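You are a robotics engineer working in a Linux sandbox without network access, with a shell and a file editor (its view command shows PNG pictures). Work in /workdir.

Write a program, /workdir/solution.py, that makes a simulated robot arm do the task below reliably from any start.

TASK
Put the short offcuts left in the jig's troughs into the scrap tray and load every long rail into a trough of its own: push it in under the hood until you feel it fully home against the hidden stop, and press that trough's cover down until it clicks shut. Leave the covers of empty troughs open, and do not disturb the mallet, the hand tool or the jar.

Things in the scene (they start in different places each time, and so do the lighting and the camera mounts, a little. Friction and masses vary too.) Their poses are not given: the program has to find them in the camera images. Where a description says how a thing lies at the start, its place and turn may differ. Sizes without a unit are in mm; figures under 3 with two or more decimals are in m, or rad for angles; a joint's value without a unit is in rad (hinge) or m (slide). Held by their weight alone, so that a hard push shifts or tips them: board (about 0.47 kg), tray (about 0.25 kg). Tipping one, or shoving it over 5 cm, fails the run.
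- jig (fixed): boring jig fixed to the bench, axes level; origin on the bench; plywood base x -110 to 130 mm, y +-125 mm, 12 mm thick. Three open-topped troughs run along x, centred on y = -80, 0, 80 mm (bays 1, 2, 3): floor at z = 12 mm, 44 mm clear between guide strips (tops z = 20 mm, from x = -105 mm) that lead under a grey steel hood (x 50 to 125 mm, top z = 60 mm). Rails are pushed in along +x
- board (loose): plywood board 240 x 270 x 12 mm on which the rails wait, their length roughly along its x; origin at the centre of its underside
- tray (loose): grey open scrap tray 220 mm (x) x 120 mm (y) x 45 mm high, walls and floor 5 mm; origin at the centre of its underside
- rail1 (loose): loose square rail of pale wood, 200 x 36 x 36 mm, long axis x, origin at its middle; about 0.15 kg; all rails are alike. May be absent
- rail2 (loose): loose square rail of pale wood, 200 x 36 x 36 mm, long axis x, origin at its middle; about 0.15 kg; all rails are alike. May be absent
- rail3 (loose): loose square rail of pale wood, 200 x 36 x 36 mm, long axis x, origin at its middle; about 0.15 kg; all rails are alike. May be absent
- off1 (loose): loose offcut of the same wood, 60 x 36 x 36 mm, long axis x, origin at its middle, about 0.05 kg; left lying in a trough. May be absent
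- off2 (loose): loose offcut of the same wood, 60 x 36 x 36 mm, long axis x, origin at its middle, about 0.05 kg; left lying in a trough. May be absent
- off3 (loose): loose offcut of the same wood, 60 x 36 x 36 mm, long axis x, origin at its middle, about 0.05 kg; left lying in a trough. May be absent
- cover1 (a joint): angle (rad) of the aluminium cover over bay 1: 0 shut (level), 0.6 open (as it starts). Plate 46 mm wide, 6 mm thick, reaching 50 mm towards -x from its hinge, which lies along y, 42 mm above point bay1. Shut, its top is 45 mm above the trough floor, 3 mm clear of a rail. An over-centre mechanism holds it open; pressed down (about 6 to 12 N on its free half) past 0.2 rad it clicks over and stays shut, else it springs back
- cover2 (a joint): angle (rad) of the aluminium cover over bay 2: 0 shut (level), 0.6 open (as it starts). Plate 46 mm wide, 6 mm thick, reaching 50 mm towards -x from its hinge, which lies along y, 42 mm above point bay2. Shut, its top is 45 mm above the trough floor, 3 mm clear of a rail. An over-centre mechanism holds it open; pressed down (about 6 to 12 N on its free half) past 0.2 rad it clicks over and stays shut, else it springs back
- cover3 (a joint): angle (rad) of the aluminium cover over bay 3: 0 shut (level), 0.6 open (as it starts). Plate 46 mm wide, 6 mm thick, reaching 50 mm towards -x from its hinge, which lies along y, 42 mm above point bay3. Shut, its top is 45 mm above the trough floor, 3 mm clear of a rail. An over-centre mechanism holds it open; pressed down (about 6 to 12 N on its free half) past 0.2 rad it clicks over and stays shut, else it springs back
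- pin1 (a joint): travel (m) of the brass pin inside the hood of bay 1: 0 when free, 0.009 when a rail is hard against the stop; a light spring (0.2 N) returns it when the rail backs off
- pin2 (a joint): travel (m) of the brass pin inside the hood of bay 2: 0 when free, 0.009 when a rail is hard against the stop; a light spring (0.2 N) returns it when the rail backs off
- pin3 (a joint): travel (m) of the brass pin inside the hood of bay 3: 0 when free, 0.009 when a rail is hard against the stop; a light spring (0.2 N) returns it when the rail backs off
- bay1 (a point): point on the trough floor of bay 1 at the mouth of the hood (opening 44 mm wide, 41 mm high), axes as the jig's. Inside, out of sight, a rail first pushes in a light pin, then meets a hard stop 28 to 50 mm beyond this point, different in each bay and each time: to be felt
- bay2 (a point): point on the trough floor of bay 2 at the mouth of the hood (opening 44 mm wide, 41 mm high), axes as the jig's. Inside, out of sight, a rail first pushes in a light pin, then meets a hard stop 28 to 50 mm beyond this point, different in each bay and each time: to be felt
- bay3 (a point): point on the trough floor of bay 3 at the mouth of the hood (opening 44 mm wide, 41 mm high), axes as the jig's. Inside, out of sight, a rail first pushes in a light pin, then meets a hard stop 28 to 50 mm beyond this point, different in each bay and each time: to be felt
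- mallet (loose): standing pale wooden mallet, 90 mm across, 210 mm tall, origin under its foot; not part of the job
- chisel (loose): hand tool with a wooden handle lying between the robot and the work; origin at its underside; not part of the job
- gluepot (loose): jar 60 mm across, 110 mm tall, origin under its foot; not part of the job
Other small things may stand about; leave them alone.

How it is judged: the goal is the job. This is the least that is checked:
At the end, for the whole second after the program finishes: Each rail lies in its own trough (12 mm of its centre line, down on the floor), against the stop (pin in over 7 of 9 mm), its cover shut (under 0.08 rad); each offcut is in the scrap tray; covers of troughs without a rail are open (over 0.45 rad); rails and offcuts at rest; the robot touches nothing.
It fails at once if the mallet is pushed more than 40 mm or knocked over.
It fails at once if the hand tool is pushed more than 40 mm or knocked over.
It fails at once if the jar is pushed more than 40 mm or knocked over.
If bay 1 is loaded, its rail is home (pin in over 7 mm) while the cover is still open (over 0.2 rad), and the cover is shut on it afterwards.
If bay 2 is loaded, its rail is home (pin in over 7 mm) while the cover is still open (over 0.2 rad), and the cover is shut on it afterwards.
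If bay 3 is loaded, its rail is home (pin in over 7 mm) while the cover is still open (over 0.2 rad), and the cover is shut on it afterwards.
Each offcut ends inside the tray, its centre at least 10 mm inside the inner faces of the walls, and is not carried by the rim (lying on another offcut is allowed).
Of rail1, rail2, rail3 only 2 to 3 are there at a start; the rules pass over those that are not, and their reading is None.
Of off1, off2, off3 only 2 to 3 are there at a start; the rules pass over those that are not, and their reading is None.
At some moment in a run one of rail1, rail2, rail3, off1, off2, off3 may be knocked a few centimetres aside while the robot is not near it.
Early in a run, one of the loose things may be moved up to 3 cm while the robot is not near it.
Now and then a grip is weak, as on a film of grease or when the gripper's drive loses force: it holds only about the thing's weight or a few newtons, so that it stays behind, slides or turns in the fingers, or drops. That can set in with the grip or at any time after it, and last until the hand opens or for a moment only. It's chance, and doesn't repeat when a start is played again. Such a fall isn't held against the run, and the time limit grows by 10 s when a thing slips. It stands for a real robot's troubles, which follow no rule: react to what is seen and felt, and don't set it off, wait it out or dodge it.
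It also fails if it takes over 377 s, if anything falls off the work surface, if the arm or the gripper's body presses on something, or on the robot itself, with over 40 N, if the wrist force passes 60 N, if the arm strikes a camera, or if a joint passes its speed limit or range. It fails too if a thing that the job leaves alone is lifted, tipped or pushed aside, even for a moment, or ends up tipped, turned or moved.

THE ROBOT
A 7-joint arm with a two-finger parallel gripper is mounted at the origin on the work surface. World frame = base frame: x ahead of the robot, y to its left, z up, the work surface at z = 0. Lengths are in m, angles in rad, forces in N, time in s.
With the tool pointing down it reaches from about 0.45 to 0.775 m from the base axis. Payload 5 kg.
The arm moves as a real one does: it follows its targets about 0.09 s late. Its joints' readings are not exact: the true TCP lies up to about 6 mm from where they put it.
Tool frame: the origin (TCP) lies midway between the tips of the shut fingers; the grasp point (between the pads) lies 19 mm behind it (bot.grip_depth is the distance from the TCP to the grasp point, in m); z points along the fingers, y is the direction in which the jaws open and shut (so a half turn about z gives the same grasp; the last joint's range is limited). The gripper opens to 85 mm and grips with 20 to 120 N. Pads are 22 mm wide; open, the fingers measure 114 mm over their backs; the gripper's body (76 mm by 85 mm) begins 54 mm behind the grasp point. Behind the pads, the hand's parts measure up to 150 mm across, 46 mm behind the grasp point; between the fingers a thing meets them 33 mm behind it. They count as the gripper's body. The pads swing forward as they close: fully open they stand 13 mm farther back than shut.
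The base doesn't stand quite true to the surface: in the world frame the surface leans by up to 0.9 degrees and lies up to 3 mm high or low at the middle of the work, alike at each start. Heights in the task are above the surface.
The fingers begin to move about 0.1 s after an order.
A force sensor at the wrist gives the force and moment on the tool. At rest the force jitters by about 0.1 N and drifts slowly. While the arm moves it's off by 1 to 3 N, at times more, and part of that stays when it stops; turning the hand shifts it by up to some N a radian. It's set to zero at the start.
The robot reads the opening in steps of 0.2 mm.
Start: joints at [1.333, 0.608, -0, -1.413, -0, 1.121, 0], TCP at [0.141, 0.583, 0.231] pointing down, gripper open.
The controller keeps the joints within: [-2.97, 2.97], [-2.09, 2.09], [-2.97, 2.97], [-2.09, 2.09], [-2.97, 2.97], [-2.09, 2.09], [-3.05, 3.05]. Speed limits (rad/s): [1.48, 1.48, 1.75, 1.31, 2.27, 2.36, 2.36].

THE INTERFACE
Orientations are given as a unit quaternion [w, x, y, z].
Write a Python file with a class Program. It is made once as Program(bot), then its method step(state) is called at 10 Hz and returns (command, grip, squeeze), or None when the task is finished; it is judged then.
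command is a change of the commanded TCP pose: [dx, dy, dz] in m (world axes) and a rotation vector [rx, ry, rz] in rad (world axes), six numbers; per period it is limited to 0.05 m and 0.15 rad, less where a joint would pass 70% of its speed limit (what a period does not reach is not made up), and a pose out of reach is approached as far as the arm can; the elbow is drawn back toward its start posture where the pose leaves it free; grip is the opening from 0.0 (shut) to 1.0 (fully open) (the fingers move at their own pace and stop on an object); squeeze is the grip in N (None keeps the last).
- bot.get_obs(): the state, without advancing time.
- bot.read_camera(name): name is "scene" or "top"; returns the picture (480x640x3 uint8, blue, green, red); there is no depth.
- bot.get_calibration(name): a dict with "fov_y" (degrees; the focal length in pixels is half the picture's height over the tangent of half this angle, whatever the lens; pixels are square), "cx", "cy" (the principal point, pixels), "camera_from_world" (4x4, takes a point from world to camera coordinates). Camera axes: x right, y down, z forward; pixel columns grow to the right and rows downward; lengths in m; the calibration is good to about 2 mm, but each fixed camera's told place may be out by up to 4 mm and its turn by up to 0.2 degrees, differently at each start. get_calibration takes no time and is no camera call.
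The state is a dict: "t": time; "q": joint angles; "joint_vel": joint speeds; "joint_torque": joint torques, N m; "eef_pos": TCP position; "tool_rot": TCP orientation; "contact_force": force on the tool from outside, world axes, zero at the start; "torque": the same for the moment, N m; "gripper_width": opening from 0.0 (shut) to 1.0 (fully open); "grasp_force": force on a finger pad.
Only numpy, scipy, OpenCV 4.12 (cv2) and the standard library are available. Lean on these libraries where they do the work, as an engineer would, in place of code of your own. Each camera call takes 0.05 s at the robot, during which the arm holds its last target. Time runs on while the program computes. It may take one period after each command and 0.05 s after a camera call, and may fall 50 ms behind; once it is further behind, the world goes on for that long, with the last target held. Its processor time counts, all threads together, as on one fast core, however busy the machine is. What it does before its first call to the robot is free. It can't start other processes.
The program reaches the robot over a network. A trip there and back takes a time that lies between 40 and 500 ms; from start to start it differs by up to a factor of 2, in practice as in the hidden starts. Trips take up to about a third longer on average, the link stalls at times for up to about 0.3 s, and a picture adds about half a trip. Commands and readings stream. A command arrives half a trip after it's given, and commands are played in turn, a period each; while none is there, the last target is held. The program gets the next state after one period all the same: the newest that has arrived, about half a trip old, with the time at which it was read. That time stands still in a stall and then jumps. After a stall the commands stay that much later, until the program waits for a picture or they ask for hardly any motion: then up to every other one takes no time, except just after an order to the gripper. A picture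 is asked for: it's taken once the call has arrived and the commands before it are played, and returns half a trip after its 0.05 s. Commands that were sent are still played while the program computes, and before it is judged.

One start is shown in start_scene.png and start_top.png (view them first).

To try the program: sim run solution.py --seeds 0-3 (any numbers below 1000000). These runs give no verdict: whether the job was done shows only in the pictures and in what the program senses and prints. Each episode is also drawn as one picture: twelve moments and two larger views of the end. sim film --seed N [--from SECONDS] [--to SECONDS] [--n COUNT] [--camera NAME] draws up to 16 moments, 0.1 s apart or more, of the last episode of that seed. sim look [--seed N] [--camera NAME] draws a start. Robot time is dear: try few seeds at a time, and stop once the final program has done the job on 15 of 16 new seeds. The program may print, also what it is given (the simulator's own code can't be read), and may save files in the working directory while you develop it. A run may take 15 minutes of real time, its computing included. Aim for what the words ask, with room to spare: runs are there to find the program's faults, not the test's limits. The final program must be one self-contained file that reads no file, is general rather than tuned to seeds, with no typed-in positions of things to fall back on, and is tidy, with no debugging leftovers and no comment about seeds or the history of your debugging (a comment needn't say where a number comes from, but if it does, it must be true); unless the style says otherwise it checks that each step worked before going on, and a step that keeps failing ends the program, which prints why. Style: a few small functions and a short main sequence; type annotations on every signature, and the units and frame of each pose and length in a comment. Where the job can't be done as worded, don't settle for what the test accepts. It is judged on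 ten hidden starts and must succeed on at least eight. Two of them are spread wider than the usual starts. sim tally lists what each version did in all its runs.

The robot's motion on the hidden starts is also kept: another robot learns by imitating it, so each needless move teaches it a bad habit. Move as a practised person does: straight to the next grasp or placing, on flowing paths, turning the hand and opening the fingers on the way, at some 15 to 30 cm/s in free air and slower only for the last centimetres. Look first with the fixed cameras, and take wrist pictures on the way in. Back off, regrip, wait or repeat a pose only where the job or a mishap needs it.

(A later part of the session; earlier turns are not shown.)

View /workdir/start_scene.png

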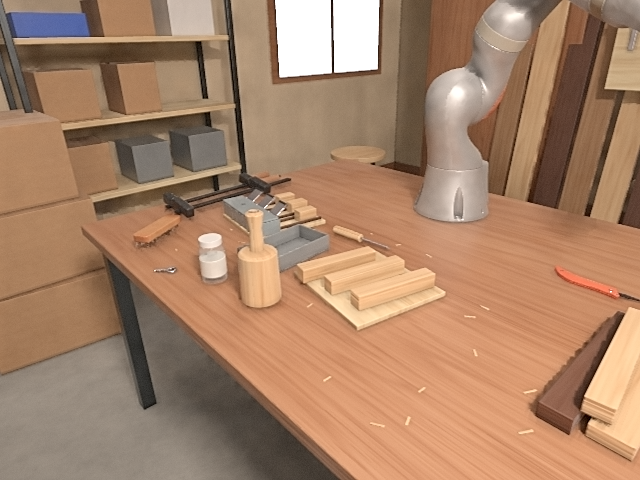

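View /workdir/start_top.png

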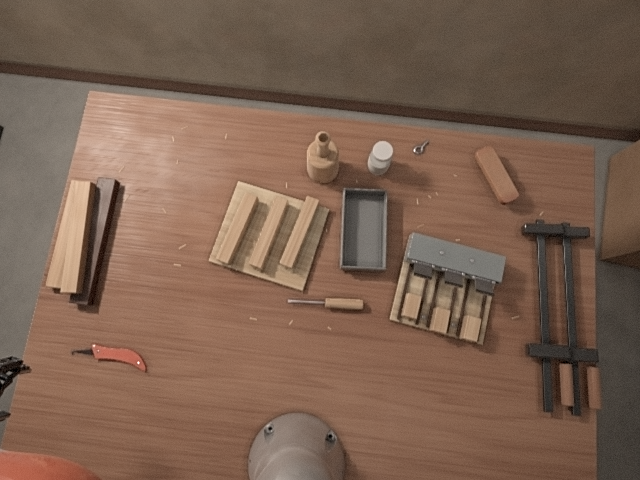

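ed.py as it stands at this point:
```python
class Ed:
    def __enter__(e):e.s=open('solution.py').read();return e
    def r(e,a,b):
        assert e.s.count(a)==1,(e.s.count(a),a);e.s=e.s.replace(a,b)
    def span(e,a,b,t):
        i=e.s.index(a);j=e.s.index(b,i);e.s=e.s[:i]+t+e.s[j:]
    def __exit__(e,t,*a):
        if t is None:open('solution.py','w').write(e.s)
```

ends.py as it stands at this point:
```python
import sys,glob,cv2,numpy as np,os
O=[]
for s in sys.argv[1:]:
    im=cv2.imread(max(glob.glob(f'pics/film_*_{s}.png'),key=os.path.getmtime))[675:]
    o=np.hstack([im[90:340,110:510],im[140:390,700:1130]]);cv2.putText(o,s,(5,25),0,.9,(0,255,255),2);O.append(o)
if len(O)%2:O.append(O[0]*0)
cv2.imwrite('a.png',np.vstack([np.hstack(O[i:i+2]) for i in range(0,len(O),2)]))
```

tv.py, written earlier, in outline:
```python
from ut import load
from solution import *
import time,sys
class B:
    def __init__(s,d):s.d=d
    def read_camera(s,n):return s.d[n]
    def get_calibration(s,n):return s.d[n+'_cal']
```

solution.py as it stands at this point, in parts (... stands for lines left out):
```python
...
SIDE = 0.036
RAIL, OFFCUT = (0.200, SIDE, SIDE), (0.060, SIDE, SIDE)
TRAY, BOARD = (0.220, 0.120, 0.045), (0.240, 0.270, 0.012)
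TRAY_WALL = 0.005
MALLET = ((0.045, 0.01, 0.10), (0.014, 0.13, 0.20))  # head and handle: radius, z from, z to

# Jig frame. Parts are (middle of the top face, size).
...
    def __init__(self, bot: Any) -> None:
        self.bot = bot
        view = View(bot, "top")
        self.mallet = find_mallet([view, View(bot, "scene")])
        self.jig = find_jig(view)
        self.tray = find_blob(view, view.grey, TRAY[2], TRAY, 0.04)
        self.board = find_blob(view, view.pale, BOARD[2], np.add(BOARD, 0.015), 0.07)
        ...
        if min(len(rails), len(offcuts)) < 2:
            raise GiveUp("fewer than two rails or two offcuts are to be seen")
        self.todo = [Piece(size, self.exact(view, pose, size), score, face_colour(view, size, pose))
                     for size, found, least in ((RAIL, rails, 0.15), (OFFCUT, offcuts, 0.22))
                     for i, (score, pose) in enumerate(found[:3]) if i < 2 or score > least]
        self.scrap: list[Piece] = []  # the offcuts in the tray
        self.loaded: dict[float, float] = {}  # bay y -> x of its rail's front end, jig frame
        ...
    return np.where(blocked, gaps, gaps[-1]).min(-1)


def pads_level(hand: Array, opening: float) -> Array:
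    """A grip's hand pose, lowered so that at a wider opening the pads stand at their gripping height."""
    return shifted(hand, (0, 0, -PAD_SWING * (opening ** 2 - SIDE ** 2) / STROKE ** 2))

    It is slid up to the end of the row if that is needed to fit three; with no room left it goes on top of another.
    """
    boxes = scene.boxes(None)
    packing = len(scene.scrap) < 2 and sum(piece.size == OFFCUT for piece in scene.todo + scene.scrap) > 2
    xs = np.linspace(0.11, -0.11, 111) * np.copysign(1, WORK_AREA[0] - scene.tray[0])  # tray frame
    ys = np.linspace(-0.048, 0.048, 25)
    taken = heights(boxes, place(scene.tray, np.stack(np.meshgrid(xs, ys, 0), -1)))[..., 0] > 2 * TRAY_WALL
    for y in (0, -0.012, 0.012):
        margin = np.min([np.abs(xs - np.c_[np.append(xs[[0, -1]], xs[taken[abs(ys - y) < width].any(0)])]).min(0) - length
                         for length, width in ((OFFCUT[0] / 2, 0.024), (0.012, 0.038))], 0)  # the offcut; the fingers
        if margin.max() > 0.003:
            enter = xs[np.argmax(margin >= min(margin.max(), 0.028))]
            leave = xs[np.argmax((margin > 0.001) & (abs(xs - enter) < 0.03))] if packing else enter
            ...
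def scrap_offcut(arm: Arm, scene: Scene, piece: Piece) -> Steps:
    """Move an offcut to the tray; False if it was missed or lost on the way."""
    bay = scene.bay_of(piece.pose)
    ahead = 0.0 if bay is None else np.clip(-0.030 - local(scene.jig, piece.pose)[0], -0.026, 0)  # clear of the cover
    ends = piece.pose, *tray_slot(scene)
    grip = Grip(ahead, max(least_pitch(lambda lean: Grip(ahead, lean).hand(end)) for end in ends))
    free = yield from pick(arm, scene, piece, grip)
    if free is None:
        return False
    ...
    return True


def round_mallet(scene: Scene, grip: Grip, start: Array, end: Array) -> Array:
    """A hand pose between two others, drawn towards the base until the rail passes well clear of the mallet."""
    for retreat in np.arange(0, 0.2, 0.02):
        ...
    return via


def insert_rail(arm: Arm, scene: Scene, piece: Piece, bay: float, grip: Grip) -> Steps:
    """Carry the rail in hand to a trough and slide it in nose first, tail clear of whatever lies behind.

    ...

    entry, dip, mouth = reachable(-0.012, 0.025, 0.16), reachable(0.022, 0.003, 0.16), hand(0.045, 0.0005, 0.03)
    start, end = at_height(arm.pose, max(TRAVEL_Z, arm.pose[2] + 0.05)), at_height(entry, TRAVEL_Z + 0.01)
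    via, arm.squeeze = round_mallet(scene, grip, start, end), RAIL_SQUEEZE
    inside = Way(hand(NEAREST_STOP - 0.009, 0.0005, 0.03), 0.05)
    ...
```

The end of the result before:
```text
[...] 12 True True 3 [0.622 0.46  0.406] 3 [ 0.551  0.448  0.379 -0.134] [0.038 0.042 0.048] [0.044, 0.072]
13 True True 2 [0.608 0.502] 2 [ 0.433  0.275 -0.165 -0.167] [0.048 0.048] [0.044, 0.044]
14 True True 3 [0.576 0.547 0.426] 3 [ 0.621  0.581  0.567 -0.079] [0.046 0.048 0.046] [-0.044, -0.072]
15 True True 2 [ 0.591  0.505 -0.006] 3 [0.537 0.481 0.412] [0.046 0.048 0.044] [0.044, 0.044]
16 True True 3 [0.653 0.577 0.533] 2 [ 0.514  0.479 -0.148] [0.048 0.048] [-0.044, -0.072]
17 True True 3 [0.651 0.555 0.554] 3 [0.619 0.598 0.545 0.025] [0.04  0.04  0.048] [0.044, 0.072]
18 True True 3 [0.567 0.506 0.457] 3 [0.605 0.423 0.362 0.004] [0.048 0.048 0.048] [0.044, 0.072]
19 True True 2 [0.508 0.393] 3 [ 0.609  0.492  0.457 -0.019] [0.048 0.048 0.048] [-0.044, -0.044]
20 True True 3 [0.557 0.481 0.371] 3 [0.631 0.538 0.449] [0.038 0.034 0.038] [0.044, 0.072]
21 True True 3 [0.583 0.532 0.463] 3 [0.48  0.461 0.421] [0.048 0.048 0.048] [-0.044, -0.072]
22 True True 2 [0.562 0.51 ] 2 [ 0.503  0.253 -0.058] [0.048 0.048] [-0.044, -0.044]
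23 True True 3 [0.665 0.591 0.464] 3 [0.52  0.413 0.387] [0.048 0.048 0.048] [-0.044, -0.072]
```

```bash
cd /workdir; sed -i 's/(OFFCUT, offcuts, 0.22)/(OFFCUT, offcuts, 0.15)/' solution.py; python3 - <<'E'
from ed import Ed
with Ed() as e:
    e.r("for size, found, least in ((RAIL, rails, 0.15), (OFFCUT, offcuts, 0.15))","for size, found in ((RAIL, rails), (OFFCUT, offcuts))");e.r("i < 2 or score > least","i < 2 or score > 0.15")
E
cat > x_drop.py <<'E'
_Q=Program
class Program(_Q):
    n=0;done=0;open=0
    def step(s,st):
        r=super().step(st);a=s.arm
        if r is None:return r
        if not hasattr(s,'rng'):s.rng=np.random.default_rng(int(_S['scene'].jig[0]*1e3));s.at=s.rng.integers(3,9)
        s.n=s.n+1 if a.opening==0 and .03<a.width<.04 and a.pose[2]>.1 else 0
        rail=a.squeeze>30
        if s.n==s.at and (s.done==0 and not rail or s.done in(1,) and rail):
            s.open=3;s.done+=1;s.at=s.rng.integers(5,18);_say('NEW inject drop')
        if s.open:s.open-=1;return r[0],.5,r[2]
        if len(_S['scene'].loaded):return None
        return r
E
cat > x_part.py <<'E'
_job=job
def job(arm,bot):
    sc=Scene(bot);R=[p for p in sc.todo if p.size==RAIL];R.sort(key=lambda p:p.pose[1]);a,b=R[:2];g=Grip(0,.1)
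    yield from pick(arm,sc,a,g)
    h=g.hand(shifted(b.pose,(local(b.pose,a.pose)[0],-.040,.003)))
    yield from arm.move([Way(at_height(arm.pose,arm.pose[2]+.004),SLOW),Way(h,SLOW)])
    arm.opening=.038
    yield from arm.wait(3)
    yield from arm.move([Way(at_height(h,.1),SLOW),Way(at_height(shifted(h,(0,-.04,0)),.1),SLOW,0.),Way(shifted(h,(0,-.04,0)),SLOW),Way(shifted(h,(0,-.008,0)),SLOW),Way(shifted(h,(0,-.02,0)),SLOW)])
    sc.todo=R;a.astray=b.astray=True
    for k in range(3):
        for p in R:
            if p.astray:yield from search(arm,sc,p)
        _say('NEW rooms',[rail_room(sc,p) for p in (a,b)])
        if max(rail_room(sc,p) for p in (a,b))>=2*FINGER:break
        yield from part_rails(arm,(a,b))
E
X=x_drop.py python3 dev.py 24-29 | grep -v "True True\|> search\|drawn"; X=x_part.py python3 dev.py 1-2 | grep -v "True True\|> search\|drawn"; python3 ends.py 24 25 26 27 28 29 1 2
```

View /workdir/a.png

```text

seed 24: ran (38.16 s, 0.36 s of it while the program computed)
  peaks : {'wrist_N': 30.22, 'joint_speed': 0.58}
      6.5 < feel_trough None bias [ 0.1 -7.5  0. ]
      7.7 NEW inject drop
      8.5 < scrap_offcut False
      10.9 MOVED O[ 459.4 -192.5   36.     4.5    0. ] [-22.6 -87.4 -12.    4.    0. ] astray True False
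      22.8 NEW inject drop
      23.6 < insert_rail False
      23.6 < load_rail False
      26.1 MOVED R[501.6  44.9  36.    0.9   0. ] [ 56.6 111.1 -12.    0.5   0. ] astray True False
seed 25: ran (15.12 s, 0.22 s of it while the program computed)
  peaks : {'wrist_N': 16.85, 'joint_speed': 0.41}
    Stopped: a rail or an offcut has gone out of sight.
      5.7 < feel_trough None bias [-0.  -0.2  0. ]
      6.7 NEW inject drop
      7.5 < scrap_offcut False
      9.6 MOVED tray [ 15.2 -12.8   0.   -0.    0. ]
seed 26: ran (11.69 s, 0.22 s of it while the program computed)
  peaks : {'wrist_N': 17.66, 'joint_speed': 0.39}
    Stopped: there is no room for the fingers beside a piece.
      5.8 < feel_trough None bias [ 0.  -0.2  0. ]
      7.0 NEW inject drop
      7.8 < scrap_offcut False
      9.8 MOVED O[447.5 237.2  52.    7.2   0. ] [-5.5 91.4  4.   3.6  0. ] astray True False
seed 27: ran (46.18 s, 0.45 s of it while the program computed)
  peaks : {'wrist_N': 30.39, 'joint_speed': 0.58}
      6.4 MOVED tray [ 12.1 -28.6   0.   -0.1   0. ]
      8.8 < feel_trough None bias [0.1 2.3 0. ]
      9.8 NEW inject drop
      10.7 < scrap_offcut False
      13.0 MOVED O[ 421.5 -366.2   54.    54.1   12.6] [-90.4 -98.9   6.   56.1  12.5] astray True False
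      22.0 MOVED R[576.  256.9  48.   -6.8   0. ] [ 2.5  8.7  0.  -0.8  0. ] astray False False
      25.3 MOVED R[574.2 247.7  48.   -5.7   0. ] [-1.8 -9.2  0.   1.1  0. ] astray False False
      25.3 MOVED O[ 587.5 -142.8   41.     0.3    0. ] [ 7.2 -0.2 -0.  -3.7  0. ] astray False False
      26.9 NEW inject drop
      27.7 < insert_rail False
      27.7 < load_rail False
      30.3 MOVED R[524.9 -37.1  36.   -9.9   0. ] [ 59.3  75.8 -12.   -7.5   0. ] astray True False
      30.3 MOVED R[575.5 256.   48.   -6.4   0. ] [ 1.3  8.3  0.  -0.7  0. ] astray False False
      33.8 MOVED R[574.1 248.   48.   -5.9   0. ] [-1.4 -8.   0.   0.5  0. ] astray False False
seed 28: ran (31.41 s, 0.97 s of it while the program computed)
  peaks : {'wrist_N': 8.92, 'joint_speed': 0.48}
    Stopped: the same offcut failed 4 times.
      5.1 < feel_trough None bias [-0.3 -2.1  0. ]
      6.4 NEW inject drop
      7.1 < scrap_offcut False
      9.2 MOVED O[520.7 256.2 136.4 -94.4  45. ] [-32.9  52.5  88.4 -86.2  44.8] astray True False
      13.4 < pick None
      13.4 < scrap_offcut False
      16.1 MOVED O[523.4 254.7 136.4 -90.5  45. ] [  1.6 -14.9  88.4 -82.3  44.8] astray True False
      20.3 < pick None
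      20.3 < scrap_offcut False
      22.9 MOVED O[482.4 260.6  56.   -9.5   0. ] [-41.2  -7.5   8.   -1.8   0. ] astray True False
      26.9 < pick None
      26.9 < scrap_offcut False
      29.7 MOVED O[520.6 256.3 136.4 -94.7  45. ] [ 38.3  -4.4  88.4 -86.4  44.8] astray True False
seed 29: ran (11.39 s, 0.33 s of it while the program computed)
  peaks : {'wrist_N': 17.33, 'joint_speed': 0.4}
    Stopped: there is no room for the fingers beside a piece.
6 run
      5.7 < feel_trough None bias [-0.  -0.6  0. ]
      6.6 NEW inject drop
      7.4 < scrap_offcut False
      9.5 MOVED O[455.9 120.6  56.   15.8   0. ] [-7.8 44.4  8.  19.5  0. ] astray True False

seed 1: ran (21.97 s, 0.53 s of it while the program computed)
  peaks : {'wrist_N': 3.76, 'joint_speed': 0.55}
      12.8 MOVED R[607.8 362.6  48.   23.1   0. ] [-16.8 113.    0.    1.5   0. ] astray True False
      12.8 MOVED R[596.1 312.7  48.   22.9   0. ] [-19.6 -26.1   0.   -2.4   0. ] astray True False
      12.8 NEW rooms [np.float64(0.006), np.float64(0.006)]
      12.8 > part_rails
      20.1 MOVED R[610.2 359.4  48.   23.1   0. ] [ 2.3 -3.2  0.   0.   0. ] astray True False
      20.1 MOVED R[610.4 285.4  48.   41.7   0. ] [ 14.2 -27.3   0.   18.8   0. ] astray True False
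      20.1 NEW rooms [np.float64(0.028), np.float64(0.04000000000000001)]
seed 2: ran (23.22 s, 0.53 s of it while the program computed)
  peaks : {'wrist_N': 3.88, 'joint_speed': 0.58}
2 run
      14.3 MOVED R[ 572.2 -242.7   48.    -7.4    0. ] [ 9.6 63.4  0.   5.8  0. ] astray True False
      14.3 MOVED R[ 548.5 -208.    48.    -6.1    0. ] [-6.6 12.6  0.   4.3  0. ] astray True False
      14.3 NEW rooms [np.float64(0.004), np.float64(0.004)]
      14.3 > part_rails
      21.2 MOVED R[ 575.6 -244.3   48.    -8.9    0. ] [ 3.3 -1.6  0.  -1.5  0. ] astray True False
      21.2 MOVED R[ 557.6 -169.9   48.   -27.9    0. ] [  9.1  38.1   0.  -21.7   0. ] astray True False
      21.2 NEW rooms [np.float64(0.030000000000000002), np.float64(0.044)]
```

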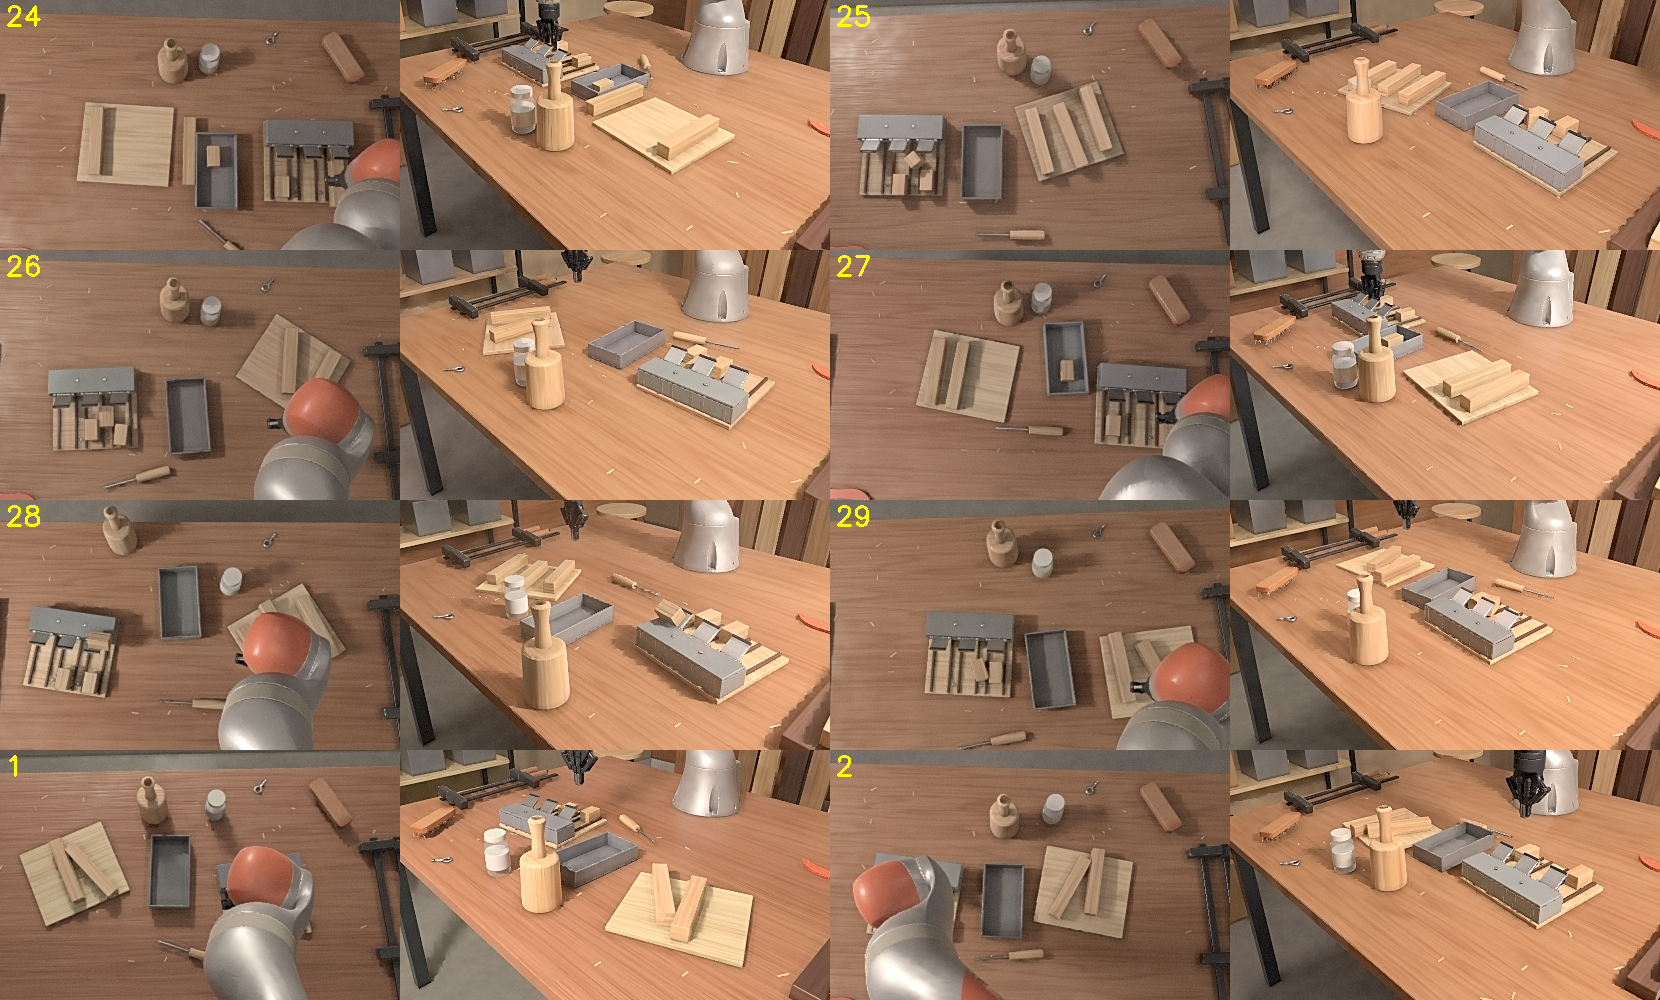

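```bash
cd /workdir; python3 - <<'E'
from ed import Ed
with Ed() as e:
    e.r("        self.mallet = find_mallet([view, View(bot, \"scene\")])\n","        mallet, jar = find_mallet([view, View(bot, \"scene\")]), find_blob(view, view.grey, JAR[2] / 2, JAR, 0.05)\n        self.uprights = np.array([thing[:2] for thing in (mallet, jar) if thing is not None])  # x, y\n")
    e.r("TRAY_WALL = 0.005","TRAY_WALL = 0.005\nJAR = (0.060, 0.060, 0.110)")
    e.span("def round_mallet","def insert_rail",'''def round_uprights(scene: Scene, grip: Grip, start: Array, end: Array) -> Array:
    """A hand pose between two others, drawn towards the base until the rail keeps clear of mallet and jar."""
    for retreat in np.arange(0, 0.2, 0.02):
        via = (2 * start + end) / 3 - [retreat, 0, 0, 0, 0]
        hands = np.linspace([start, via], [via, end], 15).reshape(-1, 1, 5)
        rail = place(hands, np.outer(np.linspace(0, RAIL[0] / 2 - grip.ahead, 5), [1, 0, 0]))
        distance = np.linalg.norm(rail[:, :, None, :2] - scene.uprights, axis=-1).min(1)
        if (distance > np.minimum(0.125, distance[0] - 0.003)).all():
            break
    return via


''')
    e.r("round_mallet(","round_uprights(")
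    e.span("    ahead = 0.0 if bay is None","    free = yield from pick(arm, scene, piece, grip)","    grip = offcut_grip(scene, piece)\n")
    e.r("def pads_level",'''def offcut_grip(scene: Scene, piece: Piece) -> Grip:
    """A grip that reaches an offcut and the tray: at its middle, unless a neighbour or a cover is in the way."""
    def room(ahead: float) -> float:
        return min(*finger_room(scene, piece, Grip(ahead, 0).hand(piece.pose)), 2 * FINGER)

    ahead = max((0.0, -0.024, 0.024), key=room)
    if scene.bay_of(piece.pose) is not None:
        ahead = np.clip(-0.030 - local(scene.jig, piece.pose)[0], -0.026, ahead)
    ends = piece.pose, *tray_slot(scene)
    return Grip(ahead, max(least_pitch(lambda lean: Grip(ahead, lean).hand(end)) for end in ends))


def pads_level''')
    e.span("        margin = np.min([np.abs(xs","        if margin.max()","        margin = np.minimum(free_run(y, 0.024) - OFFCUT[0] / 2, free_run(y, 0.038) - 0.012)  # offcut; fingers\n")
    e.r("    boxes = scene.boxes(None)\n    packing",'''    def free_run(y: float, half_width: float) -> Array:
        """Distance from each of xs to the nearest thing in a lane along the tray."""
        return np.abs(xs - np.c_[np.append(xs[[0, -1]], xs[taken[abs(ys - y) < half_width].any(0)])]).min(0)

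    boxes = scene.boxes(None)
    packing''')
E
python3 - <<'E'
from tv import *
for i in range(24):print(Scene(B(load(i))).uprights.ravel(),end=' ')
E
sed -n '/- what lies where/,$p' solution.py; awk 'length>120' solution.py; wc -l solution.py
```

```text
[ 0.791  0.147  0.356 -0.564] [ 0.813  0.098  0.659 -0.551] [ 0.784  0.028  0.8   -0.121] [ 0.784  0.014  0.792 -0.11 ] [ 0.749  0.049  0.81  -0.115] [ 0.848  0.084  0.662 -0.556] [ 0.735  0.056  0.735 -0.086] [ 0.777  0.056  0.807 -0.11 ] [ 0.805  0.021  0.743 -0.066] [ 0.756  0.042  0.789 -0.094] [ 0.813  0.028  0.735 -0.118] [ 0.763  0.014  0.782 -0.088] [ 0.791  0.028  0.786 -0.111] [ 0.777  0.028  0.813 -0.094] [ 0.834  0.091  0.849 -0.025] [ 0.805  0.077  0.777 -0.031] [ 0.749  0.063  0.804 -0.103] [ 0.798  0.084  0.735 -0.037] [ 0.756  0.105  0.75  -0.052] [ 0.784  0.063  0.779 -0.109] [ 0.749  0.007  0.762 -0.115] [ 0.784  0.056  0.792 -0.059] [0.763 0.084 0.008 0.478] [ 0.784  0.028  0.752 -0.079] # ---------------------------------------------------------------- what lies where

@dataclass(eq=False)
class Piece:
    """A rail or an offcut and how it looks from above."""
    size: Size
    pose: Array
    score: float  # how plainly it showed at the start
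    colour: Array
    attempts: int = 0
    fresh: bool = True  # it was seen in the latest picture
    astray: bool = False  # it is only known to be somewhere around its pose


class Scene:
    """The things on the bench, kept up to date from the top camera."""

    def __init__(self, bot: Any) -> None:
        self.bot = bot
        view = View(bot, "top")
        mallet, jar = find_mallet([view, View(bot, "scene")]), find_blob(view, view.grey, JAR[2] / 2, JAR, 0.05)
        self.uprights = np.array([thing[:2] for thing in (mallet, jar) if thing is not None])  # x, y
        self.jig = find_jig(view)
        self.tray = find_blob(view, view.grey, TRAY[2], TRAY, 0.04)
        self.board = find_blob(view, view.pale, BOARD[2], np.add(BOARD, 0.015), 0.07)
        if self.tray is None or self.board is None:
            raise GiveUp("the tray or the board is not to be seen")
        self.tray = square_up(view, self.tray, TRAY)
        rails = find_faces(view, RAIL, shifted(self.board, (0, 0, SIDE)), (0.12, 0.15), 0.8)
        lanes = [shifted(self.jig, (-0.06, bay, FLOOR + SIDE)) for bay in BAYS]
        faces = [face for lane in lanes for face in find_faces(view, OFFCUT, lane, (0.036, 0.006), 0)[:1]]
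        offcuts = ranked(view, OFFCUT, faces, None)
        if min(len(rails), len(offcuts)) < 2:
            raise GiveUp("fewer than two rails or two offcuts are to be seen")
        self.todo = [Piece(size, self.exact(view, pose, size), score, face_colour(view, size, pose))
                     for size, found in ((RAIL, rails), (OFFCUT, offcuts))
                     for i, (score, pose) in enumerate(found[:3]) if i < 2 or score > 0.15]
        self.scrap: list[Piece] = []  # the offcuts in the tray
        self.loaded: dict[float, float] = {}  # bay y -> x of its rail's front end, jig frame
        self.dislodged: set[float] = set()  # loaded bays whose rail has been knocked back

    def bay_of(self, pose: Array) -> Optional[float]:
        """The y (jig frame) of the trough in which a piece lies, if it does."""
        x, y, z = local(self.jig, pose)
        aligned = abs(np.sin(pose[3] - self.jig[3])) < 0.2 and abs(z - FLOOR - SIDE) < 0.004 and -0.12 < x < 0.05
        return next((bay for bay in BAYS if aligned and abs(y - bay) < 0.008), None)

    def exact(self, view: View, pose: Array, size: Size) -> Array:
        """The pose of a piece from that of its roughly found face; a trough that it lies in lines it up."""
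        squared = square_up(view, pose, size)
        bay = self.bay_of(np.append(pose[:3], squared[3:]))
        return squared if bay is None else shifted(self.jig, (local(self.jig, pose)[0], bay, FLOOR + SIDE))

    def boxes(self, without: Optional[Piece]) -> list[Box]:
        """Everything a piece can rest on or a finger can meet."""
        length, width, height = TRAY
        tray = [((0, 0, TRAY_WALL - height), TRAY)]
        for s in (-0.5, 0.5):
            tray += [((s * (length - TRAY_WALL), 0, 0), (2 * TRAY_WALL, width, height)),
                     ((0, s * (width - TRAY_WALL), 0), (length, 2 * TRAY_WALL, height))]
        rails = [((x - RAIL[0] / 2, y, FLOOR + SIDE), RAIL) for y, x in self.loaded.items()]
        return ([(shifted(self.jig, top), size) for top, size in (BASE, HOOD, *STRIPS, *COVERS, *rails)]
                + [(shifted(self.tray, top), size) for top, size in tray]
                + [(p.pose, p.size) for p in self.todo + self.scrap if p is not without and not p.astray]
                + [(self.board, BOARD)])

    def look(self, hand: Array) -> None:
        """Take a picture and update whatever the arm, with the hand at that pose, does not hide."""
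        view = View(self.bot, "top")
        self.tray = follow(view, view.grey, hand, (self.tray, TRAY))
        self.board = follow(view, view.pale, hand, (self.board, BOARD))
        for piece in sorted(self.scrap + self.todo, key=lambda p: p.astray):
            piece.fresh = not hidden(view, hand, (piece.pose, piece.size))
            if piece.fresh:
                piece.astray = not self.track(view, piece) and piece in self.todo
                if piece.size == OFFCUT and not piece.astray:
                    (self.todo if piece in self.todo else self.scrap).remove(piece)
                    (self.scrap if self.in_tray(piece.pose) else self.todo).append(piece)
        for bay, front in self.loaded.items():
            seen = self.rail_front(view, bay)
            if seen < min(front, FARTHEST_STOP) - 0.018 and not hidden(view, hand, (shifted(self.jig, (-0.12, bay, SIDE)), OFFCUT)):
                self.loaded[bay] = seen
                self.dislodged.add(bay)

    def in_tray(self, offcut: Array) -> bool:
        """Whether an offcut at that pose is within the tray's walls, on its floor or else clear of its rim."""
        beyond = np.abs(local(self.tray, patch(offcut, *OFFCUT[:2], SIDE))[..., :2]) - np.divide(TRAY[:2], 2)
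        return beyond.max() < (0.015 if offcut[2] < TRAY[2] else 0.004)

    def along_plywood(self, pose: Array) -> bool:
        """Whether a face lies on the board along its grain, where bare plywood can pass for a piece."""
        return heights([(self.board, BOARD)], pose) > 0 and abs(np.sin(pose[3] - self.board[3])) > 0.85

    def rail_front(self, view: View, bay: float) -> float:
        """The x (jig frame) of a loaded rail's front end, from the first edge behind its cover."""
        x = np.arange(-0.08, -0.22, -0.002)
        top = place(self.jig, np.dstack(np.broadcast_arrays(x, bay + np.c_[-0.008:0.009:0.004], FLOOR + SIDE)))
        colour = view.sample(view.colour, top).mean(0)
        return x[np.argmax(np.linalg.norm(colour[4:] - colour[:-4], axis=1) > 0.08) + 4] + RAIL[0]

    def track(self, view: View, piece: Piece) -> bool:
        """Find a piece again, where it was or else farther afield; False if it does not show."""
        others = [box for box in self.boxes(piece) if box[1] in (RAIL, OFFCUT)]
        searches = [((0.006, 0.006), 0.05, 0.75 * piece.score), ((0.08, 0.006), 0, 0.75 * piece.score),
                    ((0.09, 0.09), 0.6, 0.2)] if not piece.astray else [((0.18, 0.18), np.pi / 2, 0.2)]
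        for reach, turn, least in searches:
            faces = [(score - 0.15 * apart(pose, piece.pose) / reach[0], pose)
                     for score, pose in find_faces(view, piece.size, piece.pose, reach, turn, piece.colour)
                     if score > least + 0.2 * self.along_plywood(pose)
                     and not any(overlap((pose, piece.size), box) for box in others)]
            if faces:
                pose = self.exact(view, max(faces, key=lambda face: face[0])[1], piece.size)
                if piece.astray or apart(pose, piece.pose) + abs(pose[3] - piece.pose[3]) * piece.size[0] / 2 > 0.007:
                    piece.pose = self.settled(view, piece, pose)
                return True
        # Under the arm's shadow a piece is neither even nor of its usual colour, but its outline still shows.
        outlines = face_scores(view, piece.size, piece.pose, (0.003, 0.003), evenness=0)
        return not piece.astray and any(score > 0.42 for score, _ in outlines)

    def settled(self, view: View, piece: Piece, seen: Array) -> Array:
        """The lowest pose along the line of sight at which a piece rests on what is under it."""
        boxes, covered = self.boxes(piece), cv2.dilate(view.grey, np.ones((5, 5)))
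        for z in np.arange(SIDE, TRAVEL_Z, 0.004):
            pose = np.append(view.eye + (seen[:3] - view.eye) * (z - view.eye[2]) / (seen[2] - view.eye[2]), seen[3:])
            under = patch(pose, piece.size[0] - 0.014, SIDE - 0.014, 0.005).reshape(-1, 3)
            plane = np.column_stack([local(pose, under)[:, :2], np.ones(len(under))])
            on_top = view.sample(covered, under[None])[0] < 0.5
            slope, _, bottom = linprog([0, 0, 1], -plane, -heights(boxes, under) * on_top, bounds=(-1, 1)).x
            if bottom + SIDE < z + 0.003:
                break
        return np.array([*pose[:2], bottom + SIDE * np.hypot(1, slope), pose[3], -np.arctan(slope)])


def hidden(view: View, hand: Array, box: Box) -> bool:
    """Whether the arm, taken as a chain of balls, stands between the camera and part of a box."""
    reach = wrist(hand)
    span = np.linalg.norm(reach)
    up = np.cross(np.cross(reach, [0, 0, 1]), reach)
    along = (span ** 2 + UPPER_ARM ** 2 - FOREARM ** 2) / (2 * span)
    elbow = along * reach / span + np.sqrt(max(UPPER_ARM ** 2 - along ** 2, 0)) * up / np.linalg.norm(up)
    joints = np.column_stack([[SHOULDER, SHOULDER + elbow, SHOULDER + reach, hand[:3]], [0.09, 0.105, 0.09, 0.05]])
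    balls = np.linspace(joints[:-1], joints[1:], 8).reshape(-1, 4)  # x, y, z, radius
    rays = patch(box[0], *box[1][:2], SIDE).reshape(-1, 1, 3) - view.eye
    miss = np.linalg.norm(np.cross(rays, balls[:, :3] - view.eye), axis=-1) / np.linalg.norm(rays, axis=-1)
    return bool((miss < balls[:, 3]).any())


def follow(view: View, layer: Array, hand: Array, box: Box) -> Array:
    """The new pose of the tray or the board if it is in plain view and has moved, else its old one."""
    pose, size = box
    seen = None if hidden(view, hand, box) else find_blob(view, layer, pose[2], size, 0.15 * max(size))
    return square_up(view, seen, size) if seen is not None and 0.007 < apart(seen, pose) < 0.06 else pose


# ---------------------------------------------------------------- motion

class Way(NamedTuple):
    """A hand pose to pass through, the speed (m/s) towards it and the opening (m) to take up on that leg."""
    pose: Array
    speed: float
    opening: Optional[float] = None


class Arm:
    """The robot's readings in the bench frame, and its moves as generators of orders."""

    def __init__(self, state: dict) -> None:
        self.bias = np.zeros(3)  # where the arm finds a point, less where the camera sees it
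        self.calibrated = False
        self.forces: deque[Array] = deque(maxlen=12)
        self.read(state)
        turn = BENCH_TURN.inv() * Rotation.from_quat(np.roll(state["tool_rot"], -1)) * FINGERS_DOWN
        self.pose, self.turn = np.append(self.position, turn.as_euler("ZYX")[:2]), turn  # as commanded
        self.opening, self.squeeze = STROKE, LIGHT_SQUEEZE

    def read(self, state: dict) -> None:
        self.position = BENCH_TURN.inv().apply(state["eef_pos"] - BENCH_ORIGIN) - self.bias
        self.force = np.array(state["contact_force"])
        self.forces.append(self.force)
        self.width, self.pad_force = state["gripper_width"] * STROKE, state["grasp_force"]

    def empty(self) -> bool:
        return self.width < SIDE - 0.008

    def jolt(self) -> Array:
        """The force that has come on within the last half second or so."""
        return self.force - np.median(self.forces, 0)

    def order(self, pose: Array) -> Order:
        turn = attitude(pose)
        change = BENCH_TURN.apply([(pose - self.pose)[:3], (turn * self.turn.inv()).as_rotvec()])
        self.pose, self.turn = pose, turn
        return change.ravel(), self.opening / STROKE, self.squeeze

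    def wait(self, periods: int, until: Callable[[], bool] = bool) -> Steps:
        for _ in range(periods):
            if until():
                break
            yield self.order(self.pose)

    def move(self, ways: Sequence[Way], stop: Callable[[], bool] = bool) -> Steps:
        """Flow through the ways with rounded corners; False if stop() cut the move short."""
        corners, n = np.array([self.pose, *(way.pose for way in ways)]), 20
        path = np.vstack([self.pose, *np.linspace(corners[:-1], corners[1:], n + 1, axis=1)[:, 1:]])
        reach = wrist(path)
        span, radius = np.clip(np.linalg.norm(reach, axis=1), MIN_SPAN, MAX_SPAN), np.hypot(*reach.T[:2])
        path[:, :2] += reach[:, :2] * (np.sqrt(span ** 2 - reach[:, 2] ** 2) / radius - 1)[:, None]
        elbow = np.arccos((span ** 2 - UPPER_ARM ** 2 - FOREARM ** 2) / (2 * UPPER_ARM * FOREARM))
        steps = np.abs(np.diff(path, axis=0))
        spans = np.max([np.linalg.norm(steps[:, :3], axis=1) / np.repeat([way.speed for way in ways], n),
                        steps[:, 3] / 0.8, steps[:, 4] / 0.5, np.abs(np.diff(elbow)) / 0.8], 0)
        times = np.append(0, np.cumsum(spans))
        ticks = np.arange(-0.1, times[-1] + 0.3, 0.1)
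        poses = np.column_stack([np.interp(ticks, times, column) for column in path.T])
        for tick, pose in zip(ticks, convolve1d(poses, [0.1, 0.25, 0.3, 0.25, 0.1], axis=0, mode="nearest")):
            if stop():
                return False
            opening = ways[np.searchsorted(times[n:-1:n], tick)].opening
            self.opening = self.opening if opening is None else opening
            yield self.order(pose)
        return True

    def feel(self, direction: Array, distance: float, limit: float, free: Array,
             adjust: Callable[[Array], Array] = np.array) -> Steps:
        """Creep along a direction until the force against it, less the free-air force, passes a limit.

        False if nothing is met within the distance. adjust may alter each pose in other directions.
        """
        start, lead = self.pose[:3] @ direction, np.linalg.norm(LEAD * direction)
        for _ in range(200):
            if (free - self.force) @ direction > limit:
                return True
            if self.position @ direction > start + distance:
                break
            step = np.clip((self.position - self.pose[:3]) @ direction + lead, 0, lead / 3)
            yield self.order(adjust(self.pose + np.append(step * direction, [0, 0])))
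        return False


# ---------------------------------------------------------------- the job

class Grip(NamedTuple):
    """How a piece sits in the hand: TCP ahead of its middle (m), and the hand's pitch against it (rad)."""
    ahead: float
    lean: float

    def hand(self, piece: Array) -> Array:
        return shifted(piece, (self.ahead, 0, -GRIP_DEPTH), pitch=self.lean)


def rail_grip(*poses: Array) -> Grip:
< truncated lines 252-354 >
...    return np.abs(xs - np.c_[np.append(xs[[0, -1]], xs[taken[abs(ys - y) < half_width].any(0)])]).min(0)

    boxes = scene.boxes(None)
    packing = len(scene.scrap) < 2 and sum(piece.size == OFFCUT for piece in scene.todo + scene.scrap) > 2
    xs = np.linspace(0.11, -0.11, 111) * np.copysign(1, WORK_AREA[0] - scene.tray[0])  # tray frame
    ys = np.linspace(-0.048, 0.048, 25)
    taken = heights(boxes, place(scene.tray, np.stack(np.meshgrid(xs, ys, 0), -1)))[..., 0] > 2 * TRAY_WALL
    for y in (0, -0.012, 0.012):
        margin = np.minimum(free_run(y, 0.024) - OFFCUT[0] / 2, free_run(y, 0.038) - 0.012)  # offcut; fingers
        if margin.max() > 0.003:
            enter = xs[np.argmax(margin >= min(margin.max(), 0.028))]
            leave = xs[np.argmax((margin > 0.001) & (abs(xs - enter) < 0.03))] if packing else enter
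            return tuple(shifted(scene.tray, (x, y, TRAY_WALL + SIDE - TRAY[2])) for x in (enter, leave))
    x, y, _ = min((local(scene.tray, piece.pose) for piece in scene.scrap), key=np.linalg.norm, default=np.zeros(3))
    pose = shifted(scene.tray, (np.clip(x, -0.06, 0.06), np.clip(y, -0.025, 0.025), 0))
    pose = at_height(pose, heights(boxes, patch(pose, *OFFCUT[:2], 0.004)).max() + SIDE)
    return pose, pose


def from_under_cover(arm: Arm, scene: Scene, piece: Piece) -> Array:
    """The hand pose, a little higher, from which the piece just gripped can rise without catching on a cover."""
    x, y, _ = local(scene.jig, shifted(piece.pose, (piece.size[0] / 2, 0, 0)))
    under = abs(y) < BASE[1][1] / 2 and -0.005 < x < HINGE[0] and piece.pose[2] < 0.065
    return arm.pose + np.append(attitude(scene.jig).apply([-(x + 0.005) * under, 0, 0.004]), [0, 0])


def scrap_offcut(arm: Arm, scene: Scene, piece: Piece) -> Steps:
    """Move an offcut to the tray; False if it was missed or lost on the way."""
    bay = scene.bay_of(piece.pose)
    grip = offcut_grip(scene, piece)
    free = yield from pick(arm, scene, piece, grip)
    if free is None:
        return False
    if bay is not None and not arm.calibrated:
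        yield from feel_trough(arm, scene, bay, free)
    out, (enter, leave) = from_under_cover(arm, scene, piece), tray_slot(scene)
    low, down = grip.hand(shifted(enter, (0, 0, 0.02))), grip.hand(shifted(leave, (0, 0, 0.007)))
    if not (yield from arm.move([Way(out, SLOW), Way(at_height(out, TRAVEL_Z), BRISK),
                                 Way(at_height(low, TRAVEL_Z - 0.01), FAST), Way(low, BRISK), Way(down, SLOW)],
                                arm.empty)):
        return False
    scene.todo.remove(piece)
    scene.scrap.append(piece)
    piece.pose, arm.opening = leave, LET_GO
    yield from arm.wait(1)
    scene.look(arm.pose)
    return True


def round_uprights(scene: Scene, grip: Grip, start: Array, end: Array) -> Array:
    """A hand pose between two others, drawn towards the base until the rail keeps clear of mallet and jar."""
    for retreat in np.arange(0, 0.2, 0.02):
        via = (2 * start + end) / 3 - [retreat, 0, 0, 0, 0]
        hands = np.linspace([start, via], [via, end], 15).reshape(-1, 1, 5)
        rail = place(hands, np.outer(np.linspace(0, RAIL[0] / 2 - grip.ahead, 5), [1, 0, 0]))
        distance = np.linalg.norm(rail[:, :, None, :2] - scene.uprights, axis=-1).min(1)
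        if (distance > np.minimum(0.125, distance[0] - 0.003)).all():
            break
    return via


def insert_rail(arm: Arm, scene: Scene, piece: Piece, bay: float, grip: Grip) -> Steps:
    """Carry the rail in hand to a trough and slide it in nose first, tail clear of whatever lies behind.

    False if the rail is lost. If its nose meets the floor early, or the pads bear harder than they
    should, it has shifted in the fingers: it is then laid down in the trough and gripped afresh.
    """
    def hand(x: float, lift: float, pitch: float) -> Array:
        return grip.hand(rail_at(scene.jig, bay, x, lift, pitch))

    def reachable(x: float, lift: float, pitch: float) -> Array:
        return hand(x, lift, least_pitch(lambda p: hand(x, lift, p), pitch))

    def upset() -> bool:
        lowering = mouth[2] + 0.008 < arm.position[2] < 0.11 and apart(arm.position, dip) < 0.06
        return arm.empty() or (lowering and (arm.jolt()[2] > 3.5 or arm.pad_force > RAIL_SQUEEZE + 4))

    entry, dip, mouth = reachable(-0.012, 0.025, 0.16), reachable(0.022, 0.003, 0.16), hand(0.045, 0.0005, 0.03)
    start, end = at_height(arm.pose, max(TRAVEL_Z, arm.pose[2] + 0.05)), at_height(entry, TRAVEL_Z + 0.01)
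    via, arm.squeeze = round_uprights(scene, grip, start, end), RAIL_SQUEEZE
    inside = Way(hand(NEAREST_STOP - 0.009, 0.0005, 0.03), 0.05)
    if (yield from arm.move([Way(from_under_cover(arm, scene, piece), SLOW), Way(start, BRISK), Way(via, FAST),
                             Way(end, FAST), Way(entry, BRISK), Way(dip, SLOW), Way(mouth, 0.03), inside], upset)):
        return True
    ways = [Way(pose, SLOW) for pose in (entry, dip) if pose[2] < arm.pose[2]]
    return ((yield from arm.move([*ways, Way(hand(0.04, 0.003, 0.07), 0.03)], arm.empty))
            and (yield from regrip(arm, scene, hand(0.04, 0, 0))))


def regrip(arm: Arm, scene: Scene, hand: Array) -> Steps:
    """Let go of a rail that lies in its trough and grip it at another hand pose; False if it is not there."""
    yield from open_fingers(arm)
    yield from arm.move([Way(pads_level(hand, arm.opening), SLOW)])
    return (yield from close_fingers(arm, scene, hand))


def push_home(arm: Arm, scene: Scene, bay: float, grip: Grip) -> Steps:
    """Push the rail in hand along its trough until it is felt hard against the stop, and let go.

    If the fingers slide along it, or it catches at the hood's mouth, it is gripped afresh.
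    """
    ahead, left, _ = attitude(scene.jig).apply(np.eye(3))
    lever = RAIL[0] / 2 - grip.ahead

    def give_way(pose: Array) -> Array:
        """Lower the rail's tail until it is level or borne by the floor, and yield to the guide strips."""
        force = arm.force - free
        sink = -0.001 if force[2] > 8 else 0.0015 * (force[2] < 4 and pose[4] - grip.lean > 0.008)
        aside = 0.0002 * np.sign(force @ left) * (abs(force @ left) > 4)
        return pose + np.append(aside * left - [0, 0, sink * lever], [0, -sink])

    for _ in range(TRIES):
        free, arm.squeeze = np.median(list(arm.forces)[-5:], 0), RAIL_SQUEEZE
        distance = FARTHEST_STOP + 0.01 - lever - local(scene.jig, arm.pose)[0]
        stopped = yield from arm.feel(ahead, distance, 15, free, give_way)
        front = local(scene.jig, arm.position)[0] + lever
        yield arm.order(arm.pose + np.append(ahead * ((arm.position - arm.pose[:3]) @ ahead), [0, 0]))
        if stopped and front > NEAREST_STOP - 0.012:
            scene.loaded[bay] = front
            return (yield from open_fingers(arm))
        if stopped:
            yield from arm.move([Way(arm.pose - np.append(0.01 * ahead, [0, 0]), SLOW)])
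        again = rail_at(scene.jig, bay, front - 0.01 if stopped else NEAREST_STOP, 0, 0)
        if not (yield from regrip(arm, scene, grip.hand(again))):
            break
    raise GiveUp("a rail cannot be felt against its stop")


def shut_cover(arm: Arm, scene: Scene, bay: float) -> Steps:
    """Press a cover's lip down along its arc with shut fingers until it is felt to click away from them."""
    def lip(angle: float, above: float) -> Array:
        return shifted(scene.jig, HINGE + Rotation.from_euler("y", angle).apply(COVER_LIP) + [0, bay, above])

    def note() -> bool:
        readings.append((arm.position[2], arm.force[2]))
        return False

    for _ in range(TRIES):
        readings: list[tuple[float, float]] = []  # TCP height, upward force
        over = lip(COVER_OPEN, 0.022)
        yield from arm.move([Way(at_height(arm.pose, max(arm.pose[2], 0.06)), BRISK),
                             Way(at_height(arm.pose, over[2]), BRISK, 0.0), Way(over, BRISK),
                             Way(lip(COVER_OPEN, 0.005), SLOW), Way(lip(COVER_OPEN, 0), 0.025),
                             Way(lip(0.45, 0), 0.025), Way(lip(0.25, 0), 0.025)], note)
        z, force = np.transpose(readings[np.argmax(readings, 0)[0]:])
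        free = np.median(force[:3])
        touch = np.argmax(force > free + 3)
        if touch == 0:
            continue
        error = np.clip(z[touch - 1:touch + 1].mean() - lip(COVER_OPEN, 0)[2], -0.008, 0.008)
        for angle in (0.10, 0.06):
            yield from arm.move([Way(lip(angle, error), 0.025)])
            yield from arm.wait(7, lambda: arm.force[2] < free + 1.5)
            if arm.force[2] < free + 1.5:
                return
    raise GiveUp("a cover does not click shut")


def part_rails(arm: Arm, pair: Sequence[Piece]) -> Steps:
    """Open a gap between two rails: the shut fingers push the foremost on, then sweep the other's tail aside."""
    rear, fore = sorted(pair, key=lambda piece: local(pair[0].pose, piece.pose)[0])
    x, y, _ = local(fore.pose, shifted(rear.pose, (-RAIL[0] / 2 + 0.015, 0, 0)))  # the other's tail, frame of fore
    side, behind = np.copysign(1, y), -RAIL[0] / 2 - 0.022
    down, beside, aside = (shifted(fore.pose, (*point, -0.022)) for point in (
        (min(x, behind), y - side * 0.042), (x, y - side * 0.042), (x, y + side * 0.035)))
    yield from arm.move([Way(at_height(arm.pose, max(arm.pose[2], 0.11)), BRISK), Way(at_height(down, 0.11), FAST, 0.0),
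                         Way(down, BRISK), Way(beside, SLOW), Way(aside, SLOW)])
    rear.astray = fore.astray = True


def free_bays(scene: Scene, piece: Optional[Piece]) -> list[float]:
    """The troughs that hold nothing (but that piece), farthest from the base first."""
    boxes = scene.boxes(piece)
    lanes = {bay: shifted(scene.jig, (-0.08, bay, 0)) for bay in BAYS}
    free = [bay for bay, lane in lanes.items() if heights(boxes, patch(lane, 0.17, 0.07, 0.005)).max() < 0.03]
    return sorted(free, key=lambda bay: -np.hypot(*lanes[bay][:2]))


def load_rail(arm: Arm, scene: Scene, piece: Piece) -> Steps:
    """Load a rail into a free trough and shut the cover; False if it was missed or lost on the way."""
    free, fallen_into = free_bays(scene, piece), scene.bay_of(piece.pose)
    bay = fallen_into if fallen_into in free else free[0]
    grip = rail_grip(piece.pose, rail_at(scene.jig, bay, 0.04, 0, 0))
    if (yield from pick(arm, scene, piece, grip)) is None:
        return False
    if bay != fallen_into and not (yield from insert_rail(arm, scene, piece, bay, grip)):
        return False
    scene.todo.remove(piece)
    yield from push_home(arm, scene, bay, grip)
    yield from shut_cover(arm, scene, bay)
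    if scene.todo and all(other.size == RAIL for other in scene.todo):
        scene.look(arm.pose)
    return True


def reseat_rail(arm: Arm, scene: Scene, bay: float) -> Steps:
    """Push a loaded rail that has been knocked back home again."""
    piece = Piece(RAIL, rail_at(scene.jig, bay, scene.loaded.pop(bay), 0, 0), 0, np.zeros(3))
    grip = rail_grip(piece.pose)
    if (yield from pick(arm, scene, piece, grip)) is None:
        raise GiveUp("a rail that was knocked back cannot be gripped")
    yield from push_home(arm, scene, bay, grip)


def look_past_arm(arm: Arm, scene: Scene, pose: Array, swing: float) -> Steps:
    """Swing the arm away from a pose by an angle, across the bench if positive, and look."""
    bearing = np.arctan2(pose[1], pose[0]) - swing * np.copysign(1, pose[1])
    aside = np.array([0.5 * np.cos(bearing), 0.5 * np.sin(bearing), TRAVEL_Z + 0.02, scene.jig[3], 0])
    yield from arm.move([Way(at_height(arm.pose, max(arm.pose[2], TRAVEL_Z)), BRISK), Way(aside, FAST)])
    scene.look(arm.pose)


def search(arm: Arm, scene: Scene, piece: Piece) -> Steps:
    """Find a piece again: from where the arm stands, else with the arm to one side of it, else to the other."""
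    scene.look(arm.pose)
    for swing in (0.85, -0.85):
        if piece.astray:
            yield from look_past_arm(arm, scene, piece.pose, swing)
    if piece.astray:
        raise GiveUp("a rail or an offcut has gone out of sight")


def rail_room(scene: Scene, piece: Piece) -> float:
    """The free width on the tighter side of a rail, where it is to be gripped."""
    return finger_room(scene, piece, rail_grip(piece.pose).hand(piece.pose)).min()


def next_piece(arm: Arm, scene: Scene) -> Piece:
    """Offcuts leave the jig on the way out to the board, and rails come on the way back."""
    offcuts = [p for p in scene.todo if p.size == OFFCUT]
    rails = [p for p in scene.todo if p.size == RAIL and free_bays(scene, p)]
    if offcuts and (not rails or len(scene.scrap) <= len(scene.loaded) or not arm.calibrated):
        return max(offcuts, key=lambda p: (scene.bay_of(p.pose) is None, abs(p.pose[1])))
    if not rails:
        raise GiveUp("no trough is free for the next rail")
    return min(rails, key=lambda p: (-min(rail_room(scene, p), 0.03), not p.fresh, apart(p.pose, scene.jig)))


def put_away(arm: Arm, scene: Scene, piece: Piece) -> Steps:
    """One attempt at a piece; if it is missed or lost it goes astray where the hand then is."""
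    piece.attempts += 1
    if piece.attempts > TRIES:
        raise GiveUp(f"the same {'rail' if piece.size == RAIL else 'offcut'} failed {TRIES} times")
    rails = sorted((p for p in scene.todo if p.size == RAIL and apart(p.pose, piece.pose) < 0.12),
                   key=lambda p: abs(local(p.pose, rail_grip(piece.pose).hand(piece.pose))[1]))
    if piece.size == RAIL and len(rails) > 1 and rail_room(scene, piece) < 2 * FINGER:
        yield from part_rails(arm, rails[:2])
    elif not (yield from (load_rail if piece.size == RAIL else scrap_offcut)(arm, scene, piece)):
        piece.pose, piece.astray = np.append(arm.position[:2], [FLOOR + SIDE, scene.jig[3], 0]), True


def job(arm: Arm, bot: Any) -> Steps:
    scene = Scene(bot)
    while scene.todo or scene.dislodged:
        astray = [piece for piece in scene.todo if piece.astray]
        if astray:
            yield from search(arm, scene, astray[0])
        elif scene.dislodged:
            yield from reseat_rail(arm, scene, scene.dislodged.pop())
        else:
            yield from put_away(arm, scene, next_piece(arm, scene))
        if not scene.todo and not scene.dislodged:
            yield from look_past_arm(arm, scene, scene.jig, 0.65)
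    print(f"Done: {len(scene.scrap)} offcuts in the tray, {len(scene.loaded)} rails home under shut covers.")


class Program:
    def __init__(self, bot: Any) -> None:
        self.arm = Arm(bot.get_obs())
        self.orders = job(self.arm, bot)

    def step(self, state: dict) -> Optional[Order]:
        self.arm.read(state)
        try:
            return next(self.orders, None)
        except GiveUp as reason:
            print(f"Stopped: {reason}.")
            return None
            if seen < min(front, FARTHEST_STOP) - 0.018 and not hidden(view, hand, (shifted(self.jig, (-0.12, bay, SIDE)), OFFCUT)):
925 solution.py
```

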